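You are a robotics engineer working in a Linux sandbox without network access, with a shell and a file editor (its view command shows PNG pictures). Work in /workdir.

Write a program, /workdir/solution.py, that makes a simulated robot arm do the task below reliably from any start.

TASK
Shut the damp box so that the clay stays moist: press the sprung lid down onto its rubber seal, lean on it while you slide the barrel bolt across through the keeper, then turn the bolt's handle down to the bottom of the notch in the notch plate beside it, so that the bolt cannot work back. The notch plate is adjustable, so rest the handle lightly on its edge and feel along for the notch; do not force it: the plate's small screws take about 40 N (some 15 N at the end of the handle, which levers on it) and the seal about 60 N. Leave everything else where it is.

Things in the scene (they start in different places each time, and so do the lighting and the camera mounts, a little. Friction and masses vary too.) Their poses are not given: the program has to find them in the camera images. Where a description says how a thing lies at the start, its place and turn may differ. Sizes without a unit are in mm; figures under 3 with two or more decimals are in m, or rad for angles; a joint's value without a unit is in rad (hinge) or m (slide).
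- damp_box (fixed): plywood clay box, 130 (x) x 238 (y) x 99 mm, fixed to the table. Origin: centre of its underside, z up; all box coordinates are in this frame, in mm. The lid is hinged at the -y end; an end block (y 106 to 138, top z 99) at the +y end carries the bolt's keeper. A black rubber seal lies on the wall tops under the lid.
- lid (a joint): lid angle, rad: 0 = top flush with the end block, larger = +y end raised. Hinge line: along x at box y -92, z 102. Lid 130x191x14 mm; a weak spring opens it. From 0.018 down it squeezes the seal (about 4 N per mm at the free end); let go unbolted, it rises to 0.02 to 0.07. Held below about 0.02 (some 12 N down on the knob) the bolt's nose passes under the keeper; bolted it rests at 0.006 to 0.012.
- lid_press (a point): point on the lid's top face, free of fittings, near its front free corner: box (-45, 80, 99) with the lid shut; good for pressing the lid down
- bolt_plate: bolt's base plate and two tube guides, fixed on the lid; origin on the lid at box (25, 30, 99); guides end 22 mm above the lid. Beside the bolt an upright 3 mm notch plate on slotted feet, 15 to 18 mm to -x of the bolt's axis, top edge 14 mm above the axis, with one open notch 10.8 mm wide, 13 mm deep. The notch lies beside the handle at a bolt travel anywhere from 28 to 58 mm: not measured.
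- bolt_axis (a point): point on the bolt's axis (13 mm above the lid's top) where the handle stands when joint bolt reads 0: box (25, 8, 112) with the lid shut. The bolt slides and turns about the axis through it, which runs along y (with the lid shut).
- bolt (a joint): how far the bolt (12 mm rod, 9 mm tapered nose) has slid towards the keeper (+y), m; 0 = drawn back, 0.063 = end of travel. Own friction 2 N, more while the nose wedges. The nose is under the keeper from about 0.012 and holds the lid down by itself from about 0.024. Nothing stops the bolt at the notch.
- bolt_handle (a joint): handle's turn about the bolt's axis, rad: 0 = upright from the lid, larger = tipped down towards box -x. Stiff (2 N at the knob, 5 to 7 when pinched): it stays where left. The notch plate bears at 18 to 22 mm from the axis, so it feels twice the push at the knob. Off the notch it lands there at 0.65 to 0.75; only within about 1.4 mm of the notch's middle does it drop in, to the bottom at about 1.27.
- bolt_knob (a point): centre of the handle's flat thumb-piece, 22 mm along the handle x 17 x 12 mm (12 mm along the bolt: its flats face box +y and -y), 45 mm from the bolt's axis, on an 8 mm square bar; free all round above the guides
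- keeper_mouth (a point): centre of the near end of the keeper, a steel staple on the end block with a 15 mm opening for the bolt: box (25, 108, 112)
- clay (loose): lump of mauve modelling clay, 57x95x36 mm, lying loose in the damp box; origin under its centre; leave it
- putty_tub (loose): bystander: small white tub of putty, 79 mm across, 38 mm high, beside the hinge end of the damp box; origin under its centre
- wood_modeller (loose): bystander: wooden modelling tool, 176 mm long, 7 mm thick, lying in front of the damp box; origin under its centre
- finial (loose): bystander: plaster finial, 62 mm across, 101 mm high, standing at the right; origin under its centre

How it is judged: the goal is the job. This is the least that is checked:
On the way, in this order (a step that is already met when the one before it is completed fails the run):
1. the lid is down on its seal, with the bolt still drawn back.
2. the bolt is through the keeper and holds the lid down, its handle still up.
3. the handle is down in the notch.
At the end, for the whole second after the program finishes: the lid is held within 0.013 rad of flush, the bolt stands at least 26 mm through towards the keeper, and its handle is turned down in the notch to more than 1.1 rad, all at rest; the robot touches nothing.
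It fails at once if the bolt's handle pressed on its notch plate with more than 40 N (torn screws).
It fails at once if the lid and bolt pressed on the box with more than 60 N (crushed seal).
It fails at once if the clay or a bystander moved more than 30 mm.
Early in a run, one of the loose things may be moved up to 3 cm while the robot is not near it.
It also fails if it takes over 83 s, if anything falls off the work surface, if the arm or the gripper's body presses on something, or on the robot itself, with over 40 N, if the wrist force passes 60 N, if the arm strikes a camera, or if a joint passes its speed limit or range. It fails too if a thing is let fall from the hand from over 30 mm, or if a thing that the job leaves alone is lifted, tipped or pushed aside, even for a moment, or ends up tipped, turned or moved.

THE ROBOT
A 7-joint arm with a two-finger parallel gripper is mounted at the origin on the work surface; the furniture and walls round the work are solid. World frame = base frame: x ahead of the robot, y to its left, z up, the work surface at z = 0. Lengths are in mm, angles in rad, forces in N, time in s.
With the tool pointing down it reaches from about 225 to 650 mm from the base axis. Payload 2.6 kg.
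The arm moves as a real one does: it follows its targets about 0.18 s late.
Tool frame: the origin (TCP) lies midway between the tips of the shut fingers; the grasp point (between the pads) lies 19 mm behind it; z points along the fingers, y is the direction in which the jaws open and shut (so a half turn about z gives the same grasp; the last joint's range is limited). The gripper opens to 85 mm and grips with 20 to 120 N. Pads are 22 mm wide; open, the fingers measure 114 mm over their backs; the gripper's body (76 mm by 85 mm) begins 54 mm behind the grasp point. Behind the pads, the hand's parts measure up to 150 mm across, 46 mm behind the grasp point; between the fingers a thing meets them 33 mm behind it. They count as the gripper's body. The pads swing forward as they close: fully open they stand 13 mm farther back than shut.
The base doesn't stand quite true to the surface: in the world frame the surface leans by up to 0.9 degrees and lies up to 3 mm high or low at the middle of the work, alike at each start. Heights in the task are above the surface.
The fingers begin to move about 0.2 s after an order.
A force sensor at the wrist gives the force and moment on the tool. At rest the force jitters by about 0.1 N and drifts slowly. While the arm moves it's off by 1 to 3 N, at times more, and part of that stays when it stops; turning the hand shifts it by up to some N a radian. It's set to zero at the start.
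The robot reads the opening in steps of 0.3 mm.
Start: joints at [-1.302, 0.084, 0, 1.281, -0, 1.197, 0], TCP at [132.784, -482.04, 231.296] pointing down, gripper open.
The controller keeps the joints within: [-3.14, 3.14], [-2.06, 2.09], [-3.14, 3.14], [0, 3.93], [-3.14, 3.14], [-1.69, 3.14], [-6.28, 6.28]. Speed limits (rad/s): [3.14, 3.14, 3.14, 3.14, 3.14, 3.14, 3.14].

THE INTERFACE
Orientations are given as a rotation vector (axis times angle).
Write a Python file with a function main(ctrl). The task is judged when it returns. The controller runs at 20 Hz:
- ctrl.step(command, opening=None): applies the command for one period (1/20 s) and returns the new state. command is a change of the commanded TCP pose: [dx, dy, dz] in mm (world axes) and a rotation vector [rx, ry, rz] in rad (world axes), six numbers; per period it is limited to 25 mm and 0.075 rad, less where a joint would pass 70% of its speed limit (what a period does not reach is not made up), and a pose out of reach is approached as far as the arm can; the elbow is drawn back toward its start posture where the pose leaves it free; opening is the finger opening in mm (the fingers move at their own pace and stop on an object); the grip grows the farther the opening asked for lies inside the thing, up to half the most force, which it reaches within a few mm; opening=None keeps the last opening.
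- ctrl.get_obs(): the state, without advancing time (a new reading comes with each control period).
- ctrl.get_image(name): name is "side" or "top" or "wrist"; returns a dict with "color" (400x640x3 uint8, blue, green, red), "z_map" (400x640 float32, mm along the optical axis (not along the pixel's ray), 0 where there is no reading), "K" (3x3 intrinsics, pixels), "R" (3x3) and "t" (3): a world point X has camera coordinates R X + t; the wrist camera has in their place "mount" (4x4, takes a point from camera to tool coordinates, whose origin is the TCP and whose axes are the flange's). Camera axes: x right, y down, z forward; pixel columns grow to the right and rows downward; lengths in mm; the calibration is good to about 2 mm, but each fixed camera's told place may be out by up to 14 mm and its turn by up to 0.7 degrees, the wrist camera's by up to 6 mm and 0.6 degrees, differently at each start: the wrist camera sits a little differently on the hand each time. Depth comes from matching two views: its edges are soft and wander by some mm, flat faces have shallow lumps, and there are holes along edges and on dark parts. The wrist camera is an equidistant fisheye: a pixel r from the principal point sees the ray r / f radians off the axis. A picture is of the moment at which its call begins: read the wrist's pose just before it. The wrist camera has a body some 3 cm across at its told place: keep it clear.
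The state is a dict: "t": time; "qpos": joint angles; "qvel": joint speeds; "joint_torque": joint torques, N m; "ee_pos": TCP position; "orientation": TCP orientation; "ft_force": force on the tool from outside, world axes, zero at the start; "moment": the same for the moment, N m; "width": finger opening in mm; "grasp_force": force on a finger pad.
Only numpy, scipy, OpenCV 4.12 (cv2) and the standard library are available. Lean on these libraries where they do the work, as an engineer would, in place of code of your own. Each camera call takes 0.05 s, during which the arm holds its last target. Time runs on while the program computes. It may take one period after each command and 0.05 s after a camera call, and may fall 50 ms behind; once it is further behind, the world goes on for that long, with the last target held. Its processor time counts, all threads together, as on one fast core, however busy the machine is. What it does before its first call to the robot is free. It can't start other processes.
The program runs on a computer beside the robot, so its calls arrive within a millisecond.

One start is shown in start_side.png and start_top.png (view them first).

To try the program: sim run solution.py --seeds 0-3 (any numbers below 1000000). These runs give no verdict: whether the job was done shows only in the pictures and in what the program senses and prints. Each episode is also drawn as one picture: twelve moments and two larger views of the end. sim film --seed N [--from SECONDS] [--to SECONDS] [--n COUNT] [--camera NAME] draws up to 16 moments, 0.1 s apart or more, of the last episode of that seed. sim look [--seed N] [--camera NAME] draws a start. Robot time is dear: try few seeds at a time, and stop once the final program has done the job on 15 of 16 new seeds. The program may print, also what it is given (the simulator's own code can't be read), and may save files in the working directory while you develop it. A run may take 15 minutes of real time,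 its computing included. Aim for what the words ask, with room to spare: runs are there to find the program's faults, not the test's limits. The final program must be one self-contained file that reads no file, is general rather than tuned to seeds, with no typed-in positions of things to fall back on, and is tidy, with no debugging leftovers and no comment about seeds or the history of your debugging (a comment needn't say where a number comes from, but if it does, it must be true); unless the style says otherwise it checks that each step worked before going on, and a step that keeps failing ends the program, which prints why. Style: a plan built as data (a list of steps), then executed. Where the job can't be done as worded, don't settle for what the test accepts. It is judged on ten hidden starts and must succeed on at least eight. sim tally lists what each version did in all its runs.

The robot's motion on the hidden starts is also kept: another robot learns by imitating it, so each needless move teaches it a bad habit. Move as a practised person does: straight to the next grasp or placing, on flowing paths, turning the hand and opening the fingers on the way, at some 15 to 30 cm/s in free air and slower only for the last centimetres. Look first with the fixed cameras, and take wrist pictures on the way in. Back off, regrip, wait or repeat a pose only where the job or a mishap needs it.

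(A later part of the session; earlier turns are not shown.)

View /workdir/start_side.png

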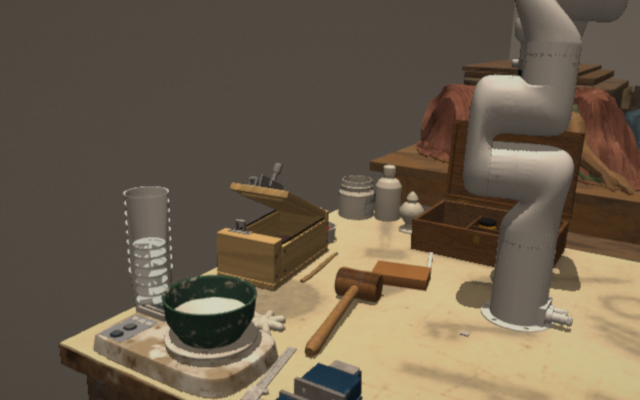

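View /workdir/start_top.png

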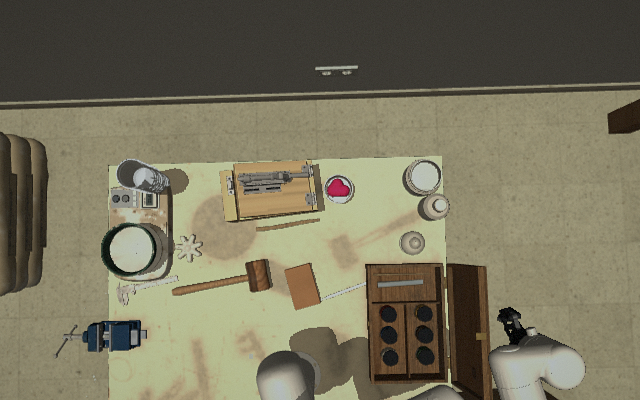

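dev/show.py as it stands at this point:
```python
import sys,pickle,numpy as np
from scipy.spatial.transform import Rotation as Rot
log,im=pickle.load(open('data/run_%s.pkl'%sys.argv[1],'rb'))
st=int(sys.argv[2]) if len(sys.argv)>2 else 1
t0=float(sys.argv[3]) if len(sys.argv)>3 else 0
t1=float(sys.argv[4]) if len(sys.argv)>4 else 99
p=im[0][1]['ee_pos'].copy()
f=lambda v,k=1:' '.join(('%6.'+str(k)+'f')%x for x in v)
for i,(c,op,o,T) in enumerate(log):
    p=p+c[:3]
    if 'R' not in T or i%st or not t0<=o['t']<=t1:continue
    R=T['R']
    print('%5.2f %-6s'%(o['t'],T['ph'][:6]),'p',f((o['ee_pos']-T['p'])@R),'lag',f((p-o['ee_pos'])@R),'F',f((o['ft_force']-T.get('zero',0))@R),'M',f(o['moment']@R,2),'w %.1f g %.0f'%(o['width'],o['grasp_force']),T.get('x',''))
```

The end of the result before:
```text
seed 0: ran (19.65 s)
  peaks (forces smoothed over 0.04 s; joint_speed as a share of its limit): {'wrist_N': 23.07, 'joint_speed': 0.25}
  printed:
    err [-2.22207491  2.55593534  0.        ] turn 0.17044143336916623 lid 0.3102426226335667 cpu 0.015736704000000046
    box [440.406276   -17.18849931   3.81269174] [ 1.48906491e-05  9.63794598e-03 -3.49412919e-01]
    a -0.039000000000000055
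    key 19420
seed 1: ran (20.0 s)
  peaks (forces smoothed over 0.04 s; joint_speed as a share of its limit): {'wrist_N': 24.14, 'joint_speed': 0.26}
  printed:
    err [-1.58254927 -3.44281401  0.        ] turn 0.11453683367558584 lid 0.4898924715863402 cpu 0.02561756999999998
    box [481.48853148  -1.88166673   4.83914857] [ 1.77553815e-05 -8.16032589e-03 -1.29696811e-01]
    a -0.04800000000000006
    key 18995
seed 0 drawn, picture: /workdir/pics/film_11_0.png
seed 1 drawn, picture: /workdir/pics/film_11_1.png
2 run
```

```bash
cd /workdir; python3 dev/show.py 19420 2
```

View /workdir/pics/film_11_0.png

```text
 2.95 down   p   28.8  -31.2  236.4 lag    0.7    1.1   -2.6 F   -1.9   -1.1    0.1 M  -0.17   0.05   0.02 w 34.0 g 0 
 3.05 down   p   29.2  -30.3  234.4 lag   -0.4    0.8   -2.2 F   -1.9   -1.5    0.4 M  -0.18   0.05   0.05 w 34.0 g 0 
 3.15 down   p   29.0  -29.8  233.0 lag   -2.3    2.0   -5.7 F   -1.8   -1.5    0.3 M  -0.20   0.05   0.02 w 34.0 g 0 
 3.25 down   p   28.0  -28.8  229.9 lag   -4.3    3.8  -11.0 F   -1.8   -1.7    0.9 M  -0.19   0.05   0.02 w 34.0 g 0 
 3.35 down   p   25.8  -26.7  223.8 lag   -5.1    5.2  -15.1 F   -2.0   -2.2    0.8 M  -0.19   0.05   0.02 w 34.0 g 0 
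 3.45 down   p   23.0  -23.7  215.2 lag   -4.5    5.7  -16.9 F   -2.4   -1.6    1.0 M  -0.19   0.05   0.03 w 34.0 g 0 
 3.55 down   p   20.5  -20.3  205.4 lag   -3.3    5.8  -17.5 F   -1.7   -1.8   -0.1 M  -0.18   0.04   0.05 w 34.0 g 0 
 3.65 down   p   18.5  -16.9  195.1 lag   -2.0    5.2  -16.1 F   -2.5   -1.6   -0.0 M  -0.19   0.05   0.04 w 34.0 g 0 
 3.75 down   p   17.2  -13.8  185.5 lag   -0.9    3.8  -11.8 F   -2.2   -1.3   -0.1 M  -0.18   0.06   0.03 w 34.0 g 0 
 3.85 down   p   16.5  -11.4  178.1 lag   -0.1    2.0   -6.2 F   -1.8   -1.3    0.2 M  -0.18   0.05   0.04 w 34.0 g 0 
 3.95 close  p   16.2  -10.0  174.0 lag    0.2    0.6   -2.1 F   -2.2   -1.2   -0.0 M  -0.18   0.06   0.04 w 34.0 g 0 
 4.05 close  p   16.2   -9.5  172.5 lag    0.2    0.1   -0.6 F   -2.1   -1.4    0.3 M  -0.19   0.05   0.05 w 34.0 g 0 
 4.15 close  p   16.3   -9.4  172.0 lag    0.1    0.0   -0.1 F   -0.1    0.1    0.0 M  -0.18   0.05   0.03 w 34.0 g 0 
 4.25 close  p   16.3   -9.4  171.9 lag    0.0   -0.0   -0.0 F    0.0    0.1    0.1 M  -0.18   0.05   0.05 w 34.0 g 0 
 4.35 close  p   16.4   -9.4  171.9 lag    0.0   -0.0   -0.0 F    0.1    0.1    0.0 M  -0.18   0.05   0.04 w 28.2 g 0 
 4.45 close  p   16.4   -9.5  171.9 lag   -0.0    0.1    0.0 F   -0.4   -2.3   -0.2 M  -0.54   0.12   0.05 w 13.3 g 1 
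 4.55 close  p   16.4   -9.6  172.0 lag   -0.0    0.2   -0.1 F   -0.8   -0.8    1.2 M  -0.45   0.18   0.05 w 10.7 g 61 
 4.65 close  p   16.4   -9.6  172.0 lag   -0.0    0.2   -0.1 F   -0.7   -0.8    1.0 M  -0.46   0.19   0.05 w 10.7 g 61 
 4.75 close  p   16.4   -9.6  172.0 lag   -0.0    0.2   -0.1 F   -0.7   -1.0    1.2 M  -0.45   0.19   0.05 w 10.7 g 61 
 4.85 close  p   16.4   -9.6  172.0 lag   -0.0    0.2   -0.1 F   -0.7   -1.0    1.1 M  -0.44   0.19   0.05 w 10.7 g 61 
 4.95 lid    p   16.4   -9.6  172.0 lag   -0.0    0.4   -0.2 F   -0.8   -0.8    1.1 M  -0.45   0.19   0.06 w 10.7 g 61 
 5.05 lid    p   16.4   -9.6  172.0 lag   -0.0    1.0   -0.9 F   -1.6   -1.5    2.4 M  -0.43   0.32   0.11 w 10.7 g 62 
 5.15 lid    p   16.5   -9.4  171.8 lag   -0.1    2.0   -2.2 F   -3.7   -3.0    4.3 M  -0.42   0.60   0.19 w 10.7 g 62 
 5.25 lid    p   16.5   -8.7  170.9 lag   -0.1    2.9   -3.3 F   -3.2   -3.4    4.8 M  -0.41   0.61   0.19 w 10.7 g 62 
 5.35 lid    p   16.5   -7.4  169.4 lag   -0.1    3.4   -4.2 F   -3.4   -2.6    5.2 M  -0.36   0.62   0.19 w 10.7 g 62 
 5.45 lid    p   16.4   -5.8  167.3 lag   -0.1    3.7   -4.8 F   -3.5   -3.1    5.0 M  -0.40   0.63   0.17 w 10.7 g 62 
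 5.55 lid    p   16.4   -4.0  164.8 lag   -0.1    3.9   -5.1 F   -3.3   -2.9    5.4 M  -0.42   0.62   0.15 w 10.7 g 62 
 5.65 lid    p   16.4   -2.2  162.1 lag   -0.0    3.8   -5.3 F   -3.5   -3.3    5.0 M  -0.47   0.61   0.13 w 10.7 g 62 
 5.75 lid    p   16.4   -0.4  159.4 lag   -0.0    3.5   -5.1 F   -2.9   -3.3    5.0 M  -0.43   0.61   0.11 w 10.7 g 62 
 5.85 lid    p   16.4    1.4  156.7 lag   -0.0    3.0   -4.7 F   -2.8   -3.0    4.6 M  -0.39   0.60   0.07 w 10.7 g 62 
 5.95 lid    p   16.4    2.9  154.3 lag   -0.0    2.4   -3.9 F   -2.4   -2.5    4.9 M  -0.36   0.58   0.06 w 10.7 g 62 
 6.05 lid    p   16.4    4.0  152.3 lag   -0.1    1.7   -2.9 F   -2.8   -2.4    4.6 M  -0.32   0.57   0.04 w 10.7 g 62 
 6.15 press  p   16.4    4.9  150.9 lag   -0.1    1.0   -1.8 F   -2.7   -2.3    4.4 M  -0.33   0.56   0.02 w 10.7 g 62 
 6.25 press  p   16.4    5.3  150.2 lag   -0.1    0.7   -1.3 F   -2.7   -2.4    4.3 M  -0.32   0.55   0.00 w 10.7 g 62 
 6.35 press  p   16.4    5.5  149.7 lag   -0.1    0.7   -1.2 F   -2.7   -2.1    4.4 M  -0.29   0.56   0.02 w 10.7 g 62 
 6.45 press  p   16.4    5.7  149.4 lag   -0.1    0.6   -1.1 F   -2.8   -2.0    4.2 M  -0.26   0.57   0.03 w 10.7 g 62 
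 6.55 press  p   16.4    5.8  149.1 lag   -0.1    0.6   -1.1 F   -2.8   -2.3    4.2 M  -0.27   0.58   0.04 w 10.7 g 62 
 6.65 press  p   16.4    6.0  148.8 lag   -0.1    0.6   -1.1 F   -2.7   -2.1    4.2 M  -0.27   0.56   0.04 w 10.7 g 62 
 6.75 press  p   16.4    6.1  148.5 lag   -0.1    0.6   -1.1 F   -2.7   -2.0    4.4 M  -0.26   0.59   0.02 w 10.7 g 62 
 6.85 press  p   16.4    6.3  148.2 lag   -0.1    0.6   -1.1 F   -2.6   -2.0    4.4 M  -0.26   0.57   0.01 w 10.7 g 62 
 6.95 press  p   16.4    6.4  147.9 lag   -0.1    0.6   -1.1 F   -2.9   -2.0    4.4 M  -0.26   0.58   0.01 w 10.7 g 62 
 7.05 press  p   16.4    6.5  147.6 lag   -0.1    0.6   -1.1 F   -2.7   -2.2    4.3 M  -0.25   0.58   0.02 w 10.7 g 62 
 7.15 press  p   16.4    6.7  147.3 lag   -0.1    0.6   -1.1 F   -2.9   -1.9    4.4 M  -0.26   0.58   0.01 w 10.7 g 62 
 7.25 press  p   16.4    6.8  147.0 lag   -0.1    0.6   -1.1 F   -2.9   -2.0    4.0 M  -0.25   0.57   0.01 w 10.7 g 62 
 7.35 press  p   16.4    6.9  146.7 lag   -0.1    0.6   -1.1 F   -2.6   -1.9    4.4 M  -0.26   0.58   0.01 w 10.7 g 62 
 7.45 press  p   16.4    7.1  146.4 lag   -0.1    0.6   -1.1 F   -2.7   -2.0    4.2 M  -0.25   0.58   0.01 w 10.7 g 62 
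 7.55 press  p   16.4    7.2  146.1 lag   -0.1    0.6   -1.1 F   -2.6   -1.9    4.3 M  -0.25   0.57   0.01 w 10.7 g 62 
 7.65 press  p   16.4    7.3  145.8 lag   -0.1    0.6   -1.1 F   -2.7   -2.1    4.2 M  -0.25   0.57   0.00 w 10.7 g 62 
 7.75 press  p   16.4    7.5  145.5 lag   -0.1    0.6   -1.1 F   -2.8   -1.9    4.2 M  -0.24   0.57   0.00 w 10.7 g 62 
 7.85 press  p   16.4    7.6  145.2 lag   -0.1    0.6   -1.1 F   -2.6   -1.9    4.3 M  -0.23   0.56   0.00 w 10.7 g 62 
 7.95 press  p   16.4    7.7  144.9 lag   -0.1    0.6   -1.1 F   -2.7   -1.9    4.3 M  -0.24   0.58  -0.00 w 10.7 g 62 
 8.05 press  p   16.4    7.9  144.6 lag   -0.1    0.6   -1.1 F   -2.8   -1.8    4.3 M  -0.24   0.58  -0.01 w 10.7 g 62 
 8.15 press  p   16.5    8.0  144.5 lag   -0.1    0.5   -1.3 F   -3.7   -2.1    5.9 M  -0.20   0.72  -0.01 w 10.7 g 62 
 8.25 press  p   16.5    8.2  144.3 lag   -0.1    0.5   -1.4 F   -4.1   -2.2    6.9 M  -0.18   0.83  -0.01 w 10.7 g 62 
 8.35 press  p   16.5    8.4  144.2 lag   -0.1    0.4   -1.6 F   -4.9   -2.4    8.1 M  -0.11   0.94  -0.02 w 10.7 g 62 
 8.45 press  p   16.5    8.6  144.1 lag   -0.1    0.3   -1.8 F   -5.5   -2.1    8.9 M  -0.11   1.06  -0.01 w 10.7 g 63 
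 8.55 press  p   16.5    8.8  143.9 lag   -0.2    0.2   -2.0 F   -6.0   -2.1    9.6 M  -0.05   1.15  -0.02 w 10.7 g 63 
 8.65 press  p   16.5    9.0  143.8 lag   -0.2    0.2   -2.1 F   -6.4   -2.4   10.5 M  -0.03   1.27  -0.05 w 10.7 g 63 
 8.75 press  p   16.6    9.2  143.7 lag   -0.2    0.1   -2.3 F   -7.0   -2.0   11.6 M   0.02   1.36  -0.03 w 10.7 g 63 
 8.85 press  p   16.6    9.4  143.6 lag   -0.2    0.0   -2.5 F   -7.8   -2.0   12.4 M   0.05   1.46  -0.03 w 10.7 g 63 
 8.95 press  p   16.6    9.6  143.4 lag   -0.2   -0.1   -2.7 F   -8.5   -2.2   13.5 M   0.08   1.58  -0.04 w 10.7 g 63 
 9.05 press  p   16.6    9.8  143.3 lag   -0.3   -0.2   -2.8 F   -8.9   -2.3   14.5 M   0.10   1.68  -0.05 w 10.7 g 63 
 9.15 press  p   16.6   10.0  143.2 lag   -0.3   -0.2   -3.0 F   -9.2   -2.1   15.5 M   0.14   1.78  -0.07 w 10.7 g 63 
 9.25 press  p   16.7   10.2  143.0 lag   -0.3   -0.3   -3.2 F   -9.9   -2.0   16.5 M   0.16   1.88  -0.08 w 10.7 g 64 
 9.35 press  p   16.7   10.4  142.9 lag   -0.3   -0.4   -3.4 F  -10.2   -1.9   17.4 M   0.20   1.98  -0.08 w 10.7 g 64 
 9.45 press  p   16.7   10.6  142.8 lag   -0.4   -0.6   -3.4 F  -10.8   -1.9   18.4 M   0.22   2.07  -0.07 w 10.7 g 64 
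 9.55 press  p   16.8   10.8  142.7 lag   -0.4   -0.7   -3.3 F  -11.0   -1.9   18.8 M   0.25   2.12  -0.10 w 10.7 g 64 
 9.65 press  p   16.8   10.9  142.7 lag   -0.4   -0.8   -3.3 F  -11.0   -2.1   18.9 M   0.26   2.11  -0.09 w 10.7 g 64 
 9.75 press  p   16.8   10.9  142.7 lag   -0.4   -0.8   -3.3 F  -11.2   -2.1   18.8 M   0.25   2.13  -0.08 w 10.7 g 64 
 9.85 press  p   16.8   10.9  142.7 lag   -0.4   -0.8   -3.3 F  -11.1   -1.9   19.0 M   0.25   2.13  -0.07 w 10.7 g 64 
 9.95 slide  p   16.8   10.9  142.7 lag   -0.4   -0.7   -3.3 F  -11.1   -1.9   18.9 M   0.27   2.13  -0.08 w 10.7 g 64 
10.05 slide  p   16.8   11.0  142.7 lag   -0.4    0.2   -3.4 F  -11.2   -2.0   18.8 M   0.26   2.14  -0.09 w 10.7 g 64 
10.15 slide  p   16.8   11.5  142.7 lag   -0.4    1.6   -3.4 F  -11.2   -1.8   18.8 M   0.25   2.13  -0.09 w 10.7 g 64 
10.25 slide  p   16.8   12.8  142.7 lag   -0.4    2.8   -3.5 F  -11.6   -2.2   19.1 M   0.21   2.14  -0.09 w 10.7 g 64 
10.35 slide  p   16.8   14.9  142.6 lag   -0.4    3.7   -3.5 F  -11.2   -2.4   19.0 M   0.21   2.17  -0.09 w 10.7 g 64 
10.45 slide  p   16.8   17.5  142.5 lag   -0.4    4.4   -3.6 F  -11.6   -1.8   19.1 M   0.19   2.18  -0.08 w 10.7 g 64 
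10.55 slide  p   16.8   20.5  142.5 lag   -0.4    4.7   -3.6 F  -11.3   -2.1   19.7 M   0.16   2.19  -0.08 w 10.7 g 64 
10.65 slide  p   16.8   23.8  142.4 lag   -0.4    4.7   -3.7 F  -11.1   -2.2   19.8 M   0.15   2.19  -0.10 w 10.7 g 64 
10.75 slide  p   16.8   27.1  142.3 lag   -0.4    4.3   -3.7 F  -11.4   -2.4   19.9 M   0.14   2.18  -0.09 w 10.7 g 64 
10.85 slide  p   16.8   30.3  142.2 lag   -0.5    3.7   -3.7 F  -11.4   -2.3   19.4 M   0.16   2.18  -0.10 w 10.7 g 64 
10.95 slide  p   16.8   33.2  142.1 lag   -0.5    2.7   -3.7 F  -10.9   -2.0   19.5 M   0.15   2.17  -0.10 w 10.7 g 64 
11.05 slide  p   16.8   35.4  142.1 lag   -0.5    1.4   -3.7 F  -10.8   -1.6   19.5 M   0.15   2.14  -0.09 w 10.7 g 64 
11.15 slide  p   16.9   37.1  142.0 lag   -0.5   -0.1   -3.7 F  -11.1   -1.8   19.3 M   0.15   2.12  -0.09 w 10.7 g 64 
11.25 slide  p   16.9   37.9  142.0 lag   -0.5   -0.8   -3.7 F  -10.9   -1.8   19.4 M   0.17   2.12  -0.10 w 10.7 g 64 
11.35 slide  p   16.9   38.1  142.0 lag   -0.5   -1.1   -3.7 F  -11.0   -1.9   19.3 M   0.15   2.12  -0.10 w 10.7 g 64 
11.45 ease   p   16.9   38.2  142.0 lag   -0.5   -1.2   -3.4 F  -11.1   -1.9   19.3 M   0.15   2.12  -0.09 w 10.7 g 64 
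11.55 ease   p   16.9   38.1  142.1 lag   -0.5   -1.3   -3.0 F  -10.2   -1.4   17.9 M   0.21   2.01  -0.10 w 10.7 g 64 
11.65 ease   p   16.8   38.1  142.1 lag   -0.5   -1.4   -2.6 F   -8.9   -0.7   15.6 M   0.31   1.78  -0.07 w 10.7 g 64 
11.75 ease   p   16.8   38.0  142.2 lag   -0.4   -1.4   -2.3 F   -7.8   -0.5   14.3 M   0.36   1.63  -0.08 w 10.7 g 63 
11.85 ease   p   16.8   37.9  142.5 lag   -0.4   -1.4   -2.2 F   -7.2   -0.1   13.1 M   0.41   1.50  -0.07 w 10.7 g 63 
11.95 ease   p   16.8   37.8  142.6 lag   -0.4   -1.4   -2.0 F   -6.2    0.5   11.7 M   0.46   1.37  -0.06 w 10.7 g 63 
12.05 ease   p   16.7   37.7  142.8 lag   -0.4   -1.5   -1.9 F   -6.0    0.8   10.7 M   0.50   1.28  -0.06 w 10.7 g 63 
12.15 ease   p   16.7   37.6  143.0 lag   -0.3   -1.5   -1.8 F   -5.3    1.1   10.0 M   0.54   1.20  -0.05 w 10.7 g 63 
12.25 ease   p   16.7   37.6  143.1 lag   -0.3   -1.5   -1.7 F   -5.0    1.5    9.2 M   0.54   1.12  -0.04 w 10.7 g 63 
12.35 ease   p   16.6   37.5  143.2 lag   -0.3   -1.5   -1.6 F   -4.5    1.7    8.4 M   0.58   1.03  -0.05 w 10.7 g 63 
12.45 turn   p   16.6   37.4  143.4 lag   -1.1   -1.4   -1.7 F   -4.4    1.8    7.9 M   0.59   0.95  -0.05 w 10.7 g 62 
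12.55 turn   p   16.4   37.4  143.4 lag   -2.7   -1.4   -2.2 F   -2.2    2.0    7.1 M   0.59   0.54  -0.03 w 10.7 g 62 
12.65 turn   p   15.9   37.3  143.4 lag   -3.9   -1.3   -2.6 F    2.0    2.2    4.5 M   0.63  -0.29  -0.01 w 10.7 g 62 
12.75 turn   p   15.3   37.3  143.4 lag   -5.1   -1.3   -3.1 F    6.4    2.4    2.3 M   0.67  -1.22   0.01 w 10.7 g 62 
12.85 turn   p   14.8   37.2  143.3 lag   -6.3   -1.3   -3.6 F   11.1    2.8    0.1 M   0.71  -2.16   0.01 w 10.7 g 61 
12.95 turn   p   14.3   37.2  143.2 lag   -5.8   -1.2   -3.5 F   12.2    0.9    2.3 M   0.08  -1.92  -0.02 w 10.7 g 61 
13.05 turn   p   13.7   37.0  143.2 lag   -5.1   -1.1   -3.5 F   14.4    2.8   -0.3 M   0.56  -2.79   0.09 w 10.7 g 61 
13.15 turn   p   13.1   37.1  143.1 lag   -4.5   -1.1   -3.4 F   12.4    1.8    1.2 M   0.32  -2.40   0.12 w 10.7 g 61 
13.25 turn   p   13.1   37.0  143.1 lag   -4.5   -1.1   -3.4 F   12.2    2.4    1.3 M   0.47  -2.36   0.11 w 10.7 g 61 
13.35 feel   p   13.1   37.0  143.1 lag   -4.5   -0.4   -3.4 F   12.2    2.0    1.4 M   0.40  -2.36   0.12 w 10.7 g 61 
13.45 feel   p   13.1   37.1  143.1 lag   -4.4    0.2   -3.3 F   11.6    0.6    2.1 M   0.12  -2.30   0.11 w 10.7 g 62 
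13.55 feel   p   13.1   37.2  143.1 lag   -4.4    0.8   -3.3 F   10.9   -1.2    2.9 M  -0.20  -2.20   0.11 w 10.7 g 62 
13.65 feel   p   13.1   37.4  143.0 lag   -4.4    1.4   -3.3 F   10.2   -3.0    3.6 M  -0.53  -2.12   0.11 w 10.7 g 62 
13.75 feel   p   13.0   37.6  143.0 lag   -4.2    1.9   -3.3 F    8.9   -4.2    4.9 M  -0.68  -1.79  -0.05 w 10.7 g 62 
13.85 feel   p   13.0   38.0  143.0 lag   -4.2    2.1   -3.3 F    8.6   -4.2    5.2 M  -0.68  -1.75  -0.02 w 10.7 g 62 
13.95 feel   p   13.0   38.7  143.0 lag   -4.2    2.2   -3.3 F    8.3   -4.3    5.2 M  -0.68  -1.73  -0.00 w 10.7 g 62 
14.05 feel   p   13.0   39.4  143.0 lag   -4.3    2.2   -3.3 F    8.3   -4.1    5.2 M  -0.68  -1.72  -0.02 w 10.7 g 62 
14.15 feel   p   13.0   40.1  143.0 lag   -4.3    2.2   -3.3 F    8.4   -3.9    5.2 M  -0.68  -1.73  -0.02 w 10.7 g 62 
14.25 feel   p   13.0   40.8  143.0 lag   -4.3    2.2   -3.3 F    8.6   -4.3    5.3 M  -0.67  -1.73  -0.01 w 10.7 g 62 
14.35 feel   p   13.0   41.5  143.0 lag   -4.3    2.2   -3.3 F    8.6   -4.3    5.4 M  -0.67  -1.73  -0.02 w 10.7 g 62 
14.45 feel   p   13.0   42.2  143.0 lag   -4.3    2.2   -3.3 F    8.5   -4.3    5.3 M  -0.69  -1.73  -0.02 w 10.7 g 62 
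14.55 feel   p   13.0   42.9  143.0 lag   -4.3    2.2   -3.4 F    8.6   -4.2    5.4 M  -0.68  -1.72  -0.01 w 10.7 g 62 
14.65 feel   p   13.0   43.6  143.0 lag   -4.3    2.2   -3.4 F    8.6   -4.4    5.3 M  -0.67  -1.73  -0.03 w 10.7 g 62 
14.75 feel   p   13.0   44.3  143.0 lag   -4.3    2.2   -3.4 F    8.6   -4.3    5.4 M  -0.70  -1.73  -0.02 w 10.7 g 62 
14.85 feel   p   13.0   45.0  143.0 lag   -4.3    2.2   -3.4 F    8.5   -4.3    5.3 M  -0.68  -1.75  -0.01 w 10.7 g 62 
14.95 feel   p   13.0   45.7  143.0 lag   -4.3    2.2   -3.4 F    8.5   -4.3    5.3 M  -0.69  -1.73  -0.02 w 10.7 g 62 
15.05 feel   p   13.0   46.4  143.0 lag   -4.3    2.2   -3.4 F    8.6   -4.3    5.6 M  -0.68  -1.73  -0.02 w 10.7 g 62 
15.15 feel   p   13.0   47.1  143.0 lag   -4.3    2.1   -3.4 F    8.2   -4.1    5.4 M  -0.66  -1.73  -0.02 w 10.7 g 62 
15.25 feel   p   13.0   47.8  143.0 lag   -4.3    2.1   -3.4 F    8.6   -4.0    5.6 M  -0.67  -1.73  -0.02 w 10.7 g 62 
15.35 feel   p   13.0   48.5  143.0 lag   -4.3    2.1   -3.4 F    8.7   -4.3    5.5 M  -0.66  -1.75  -0.01 w 10.7 g 62 
15.45 feel   p   13.0   49.2  143.0 lag   -4.3    2.1   -3.4 F    8.7   -4.0    5.7 M  -0.67  -1.73  -0.02 w 10.7 g 62 
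15.55 feel   p   13.0   49.9  143.0 lag   -4.3    2.1   -3.4 F    8.6   -4.4    5.4 M  -0.66  -1.72  -0.02 w 10.7 g 62 
15.65 feel   p   13.0   50.7  143.0 lag   -4.3    2.1   -3.4 F    8.9   -4.2    5.5 M  -0.67  -1.73  -0.02 w 10.7 g 62 
15.75 feel   p   13.0   51.4  143.0 lag   -4.3    2.1   -3.4 F    8.9   -4.0    5.5 M  -0.65  -1.74  -0.03 w 10.7 g 62 
15.85 feel   p   13.0   52.1  143.0 lag   -4.3    2.1   -3.4 F    8.5   -3.9    5.7 M  -0.67  -1.72  -0.01 w 10.7 g 62 
15.95 feel   p   13.0   52.8  142.9 lag   -4.3    2.1   -3.4 F    8.5   -3.7    5.6 M  -0.65  -1.70  -0.02 w 10.7 g 62 
16.05 feel   p   13.0   53.5  142.9 lag   -4.3    2.1   -3.4 F    8.5   -4.1    5.7 M  -0.65  -1.72  -0.00 w 10.7 g 62 
16.15 feel   p   13.0   54.2  142.9 lag   -4.3    2.1   -3.5 F    8.5   -3.9    5.6 M  -0.64  -1.71  -0.02 w 10.7 g 62 
16.25 feel   p   13.0   54.9  142.9 lag   -4.3    2.1   -3.5 F    8.6   -4.0    5.7 M  -0.62  -1.71  -0.03 w 10.7 g 62 
16.35 feel   p   13.0   55.6  142.9 lag   -4.3    2.1   -3.5 F    8.5   -4.0    5.8 M  -0.64  -1.70  -0.03 w 10.7 g 62 
16.45 feel   p   13.0   56.3  142.9 lag   -4.3    2.0   -3.5 F    8.3   -4.0    5.8 M  -0.63  -1.71  -0.02 w 10.7 g 62 
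16.55 feel   p   13.0   57.0  142.9 lag   -4.3    2.0   -3.5 F    8.4   -3.7    5.8 M  -0.61  -1.70  -0.01 w 10.7 g 62 
16.65 feel   p   13.0   57.8  142.9 lag   -4.4    2.0   -3.5 F    8.4   -3.7    5.9 M  -0.59  -1.71  -0.01 w 10.7 g 62 
16.75 feel   p   13.0   58.5  142.9 lag   -4.4    2.0   -3.5 F    8.3   -3.5    5.8 M  -0.56  -1.71  -0.02 w 10.7 g 62 
16.85 feel   p   13.0   59.2  142.9 lag   -4.4    1.9   -3.5 F    8.5   -3.5    5.9 M  -0.56  -1.71  -0.02 w 10.7 g 62 
16.95 feel   p   13.0   60.0  142.9 lag   -4.4    1.9   -3.5 F    8.7   -3.5    5.7 M  -0.53  -1.72  -0.02 w 10.7 g 62 
17.05 feel   p   13.0   60.7  142.9 lag   -4.4    1.9   -3.5 F    8.7   -3.4    5.9 M  -0.50  -1.71  -0.02 w 10.7 g 62 
17.15 feel   p   13.0   61.5  142.9 lag   -4.4    1.8   -3.5 F    8.4   -3.1    5.9 M  -0.47  -1.71  -0.02 w 10.7 g 62 
17.25 feel   p   13.0   62.2  143.0 lag   -4.4    1.7   -3.6 F    8.4   -2.9    5.8 M  -0.43  -1.72  -0.02 w 10.7 g 62 
17.35 feel   p   13.0   63.0  143.0 lag   -4.4    1.7   -3.6 F    8.7   -2.7    5.5 M  -0.38  -1.73  -0.02 w 10.7 g 62 
17.45 feel   p   13.0   63.8  143.0 lag   -4.4    1.6   -3.6 F    8.6   -2.5    5.5 M  -0.33  -1.73  -0.02 w 10.7 g 62 
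17.55 feel   p   13.0   64.6  143.0 lag   -4.4    1.5   -3.6 F    8.8   -2.1    5.2 M  -0.31  -1.76  -0.03 w 10.7 g 62 
17.65 feel   p   13.0   65.3  143.0 lag   -4.4    1.5   -3.6 F    8.7   -2.2    5.2 M  -0.31  -1.75  -0.03 w 10.7 g 62 
17.75 feel   p   13.0   66.0  143.0 lag   -4.4    1.5   -3.6 F    8.6   -2.2    5.4 M  -0.28  -1.74  -0.03 w 10.7 g 62 
17.85 feel   p   13.0   66.7  143.0 lag   -4.4    1.4   -3.6 F    8.6   -1.9    5.4 M  -0.29  -1.72  -0.03 w 10.7 g 62 
17.95 feel   p   13.0   67.4  143.0 lag   -4.4    1.1   -3.6 F    8.5   -1.8    5.7 M  -0.30  -1.72  -0.03 w 10.7 g 62 
18.05 feel   p   13.0   68.0  143.0 lag   -4.4    0.5   -3.6 F    8.8   -2.0    5.7 M  -0.27  -1.74  -0.03 w 10.7 g 62 
18.15 feel   p   13.0   68.0  143.0 lag   -4.4    0.5   -3.6 F    8.7   -2.7    6.1 M  -0.40  -1.72  -0.02 w 10.7 g 62 
18.25 feel   p   13.0   68.0  143.0 lag   -4.4    0.5   -3.6 F    8.5   -2.8    6.1 M  -0.41  -1.70  -0.02 w 10.7 g 62
```

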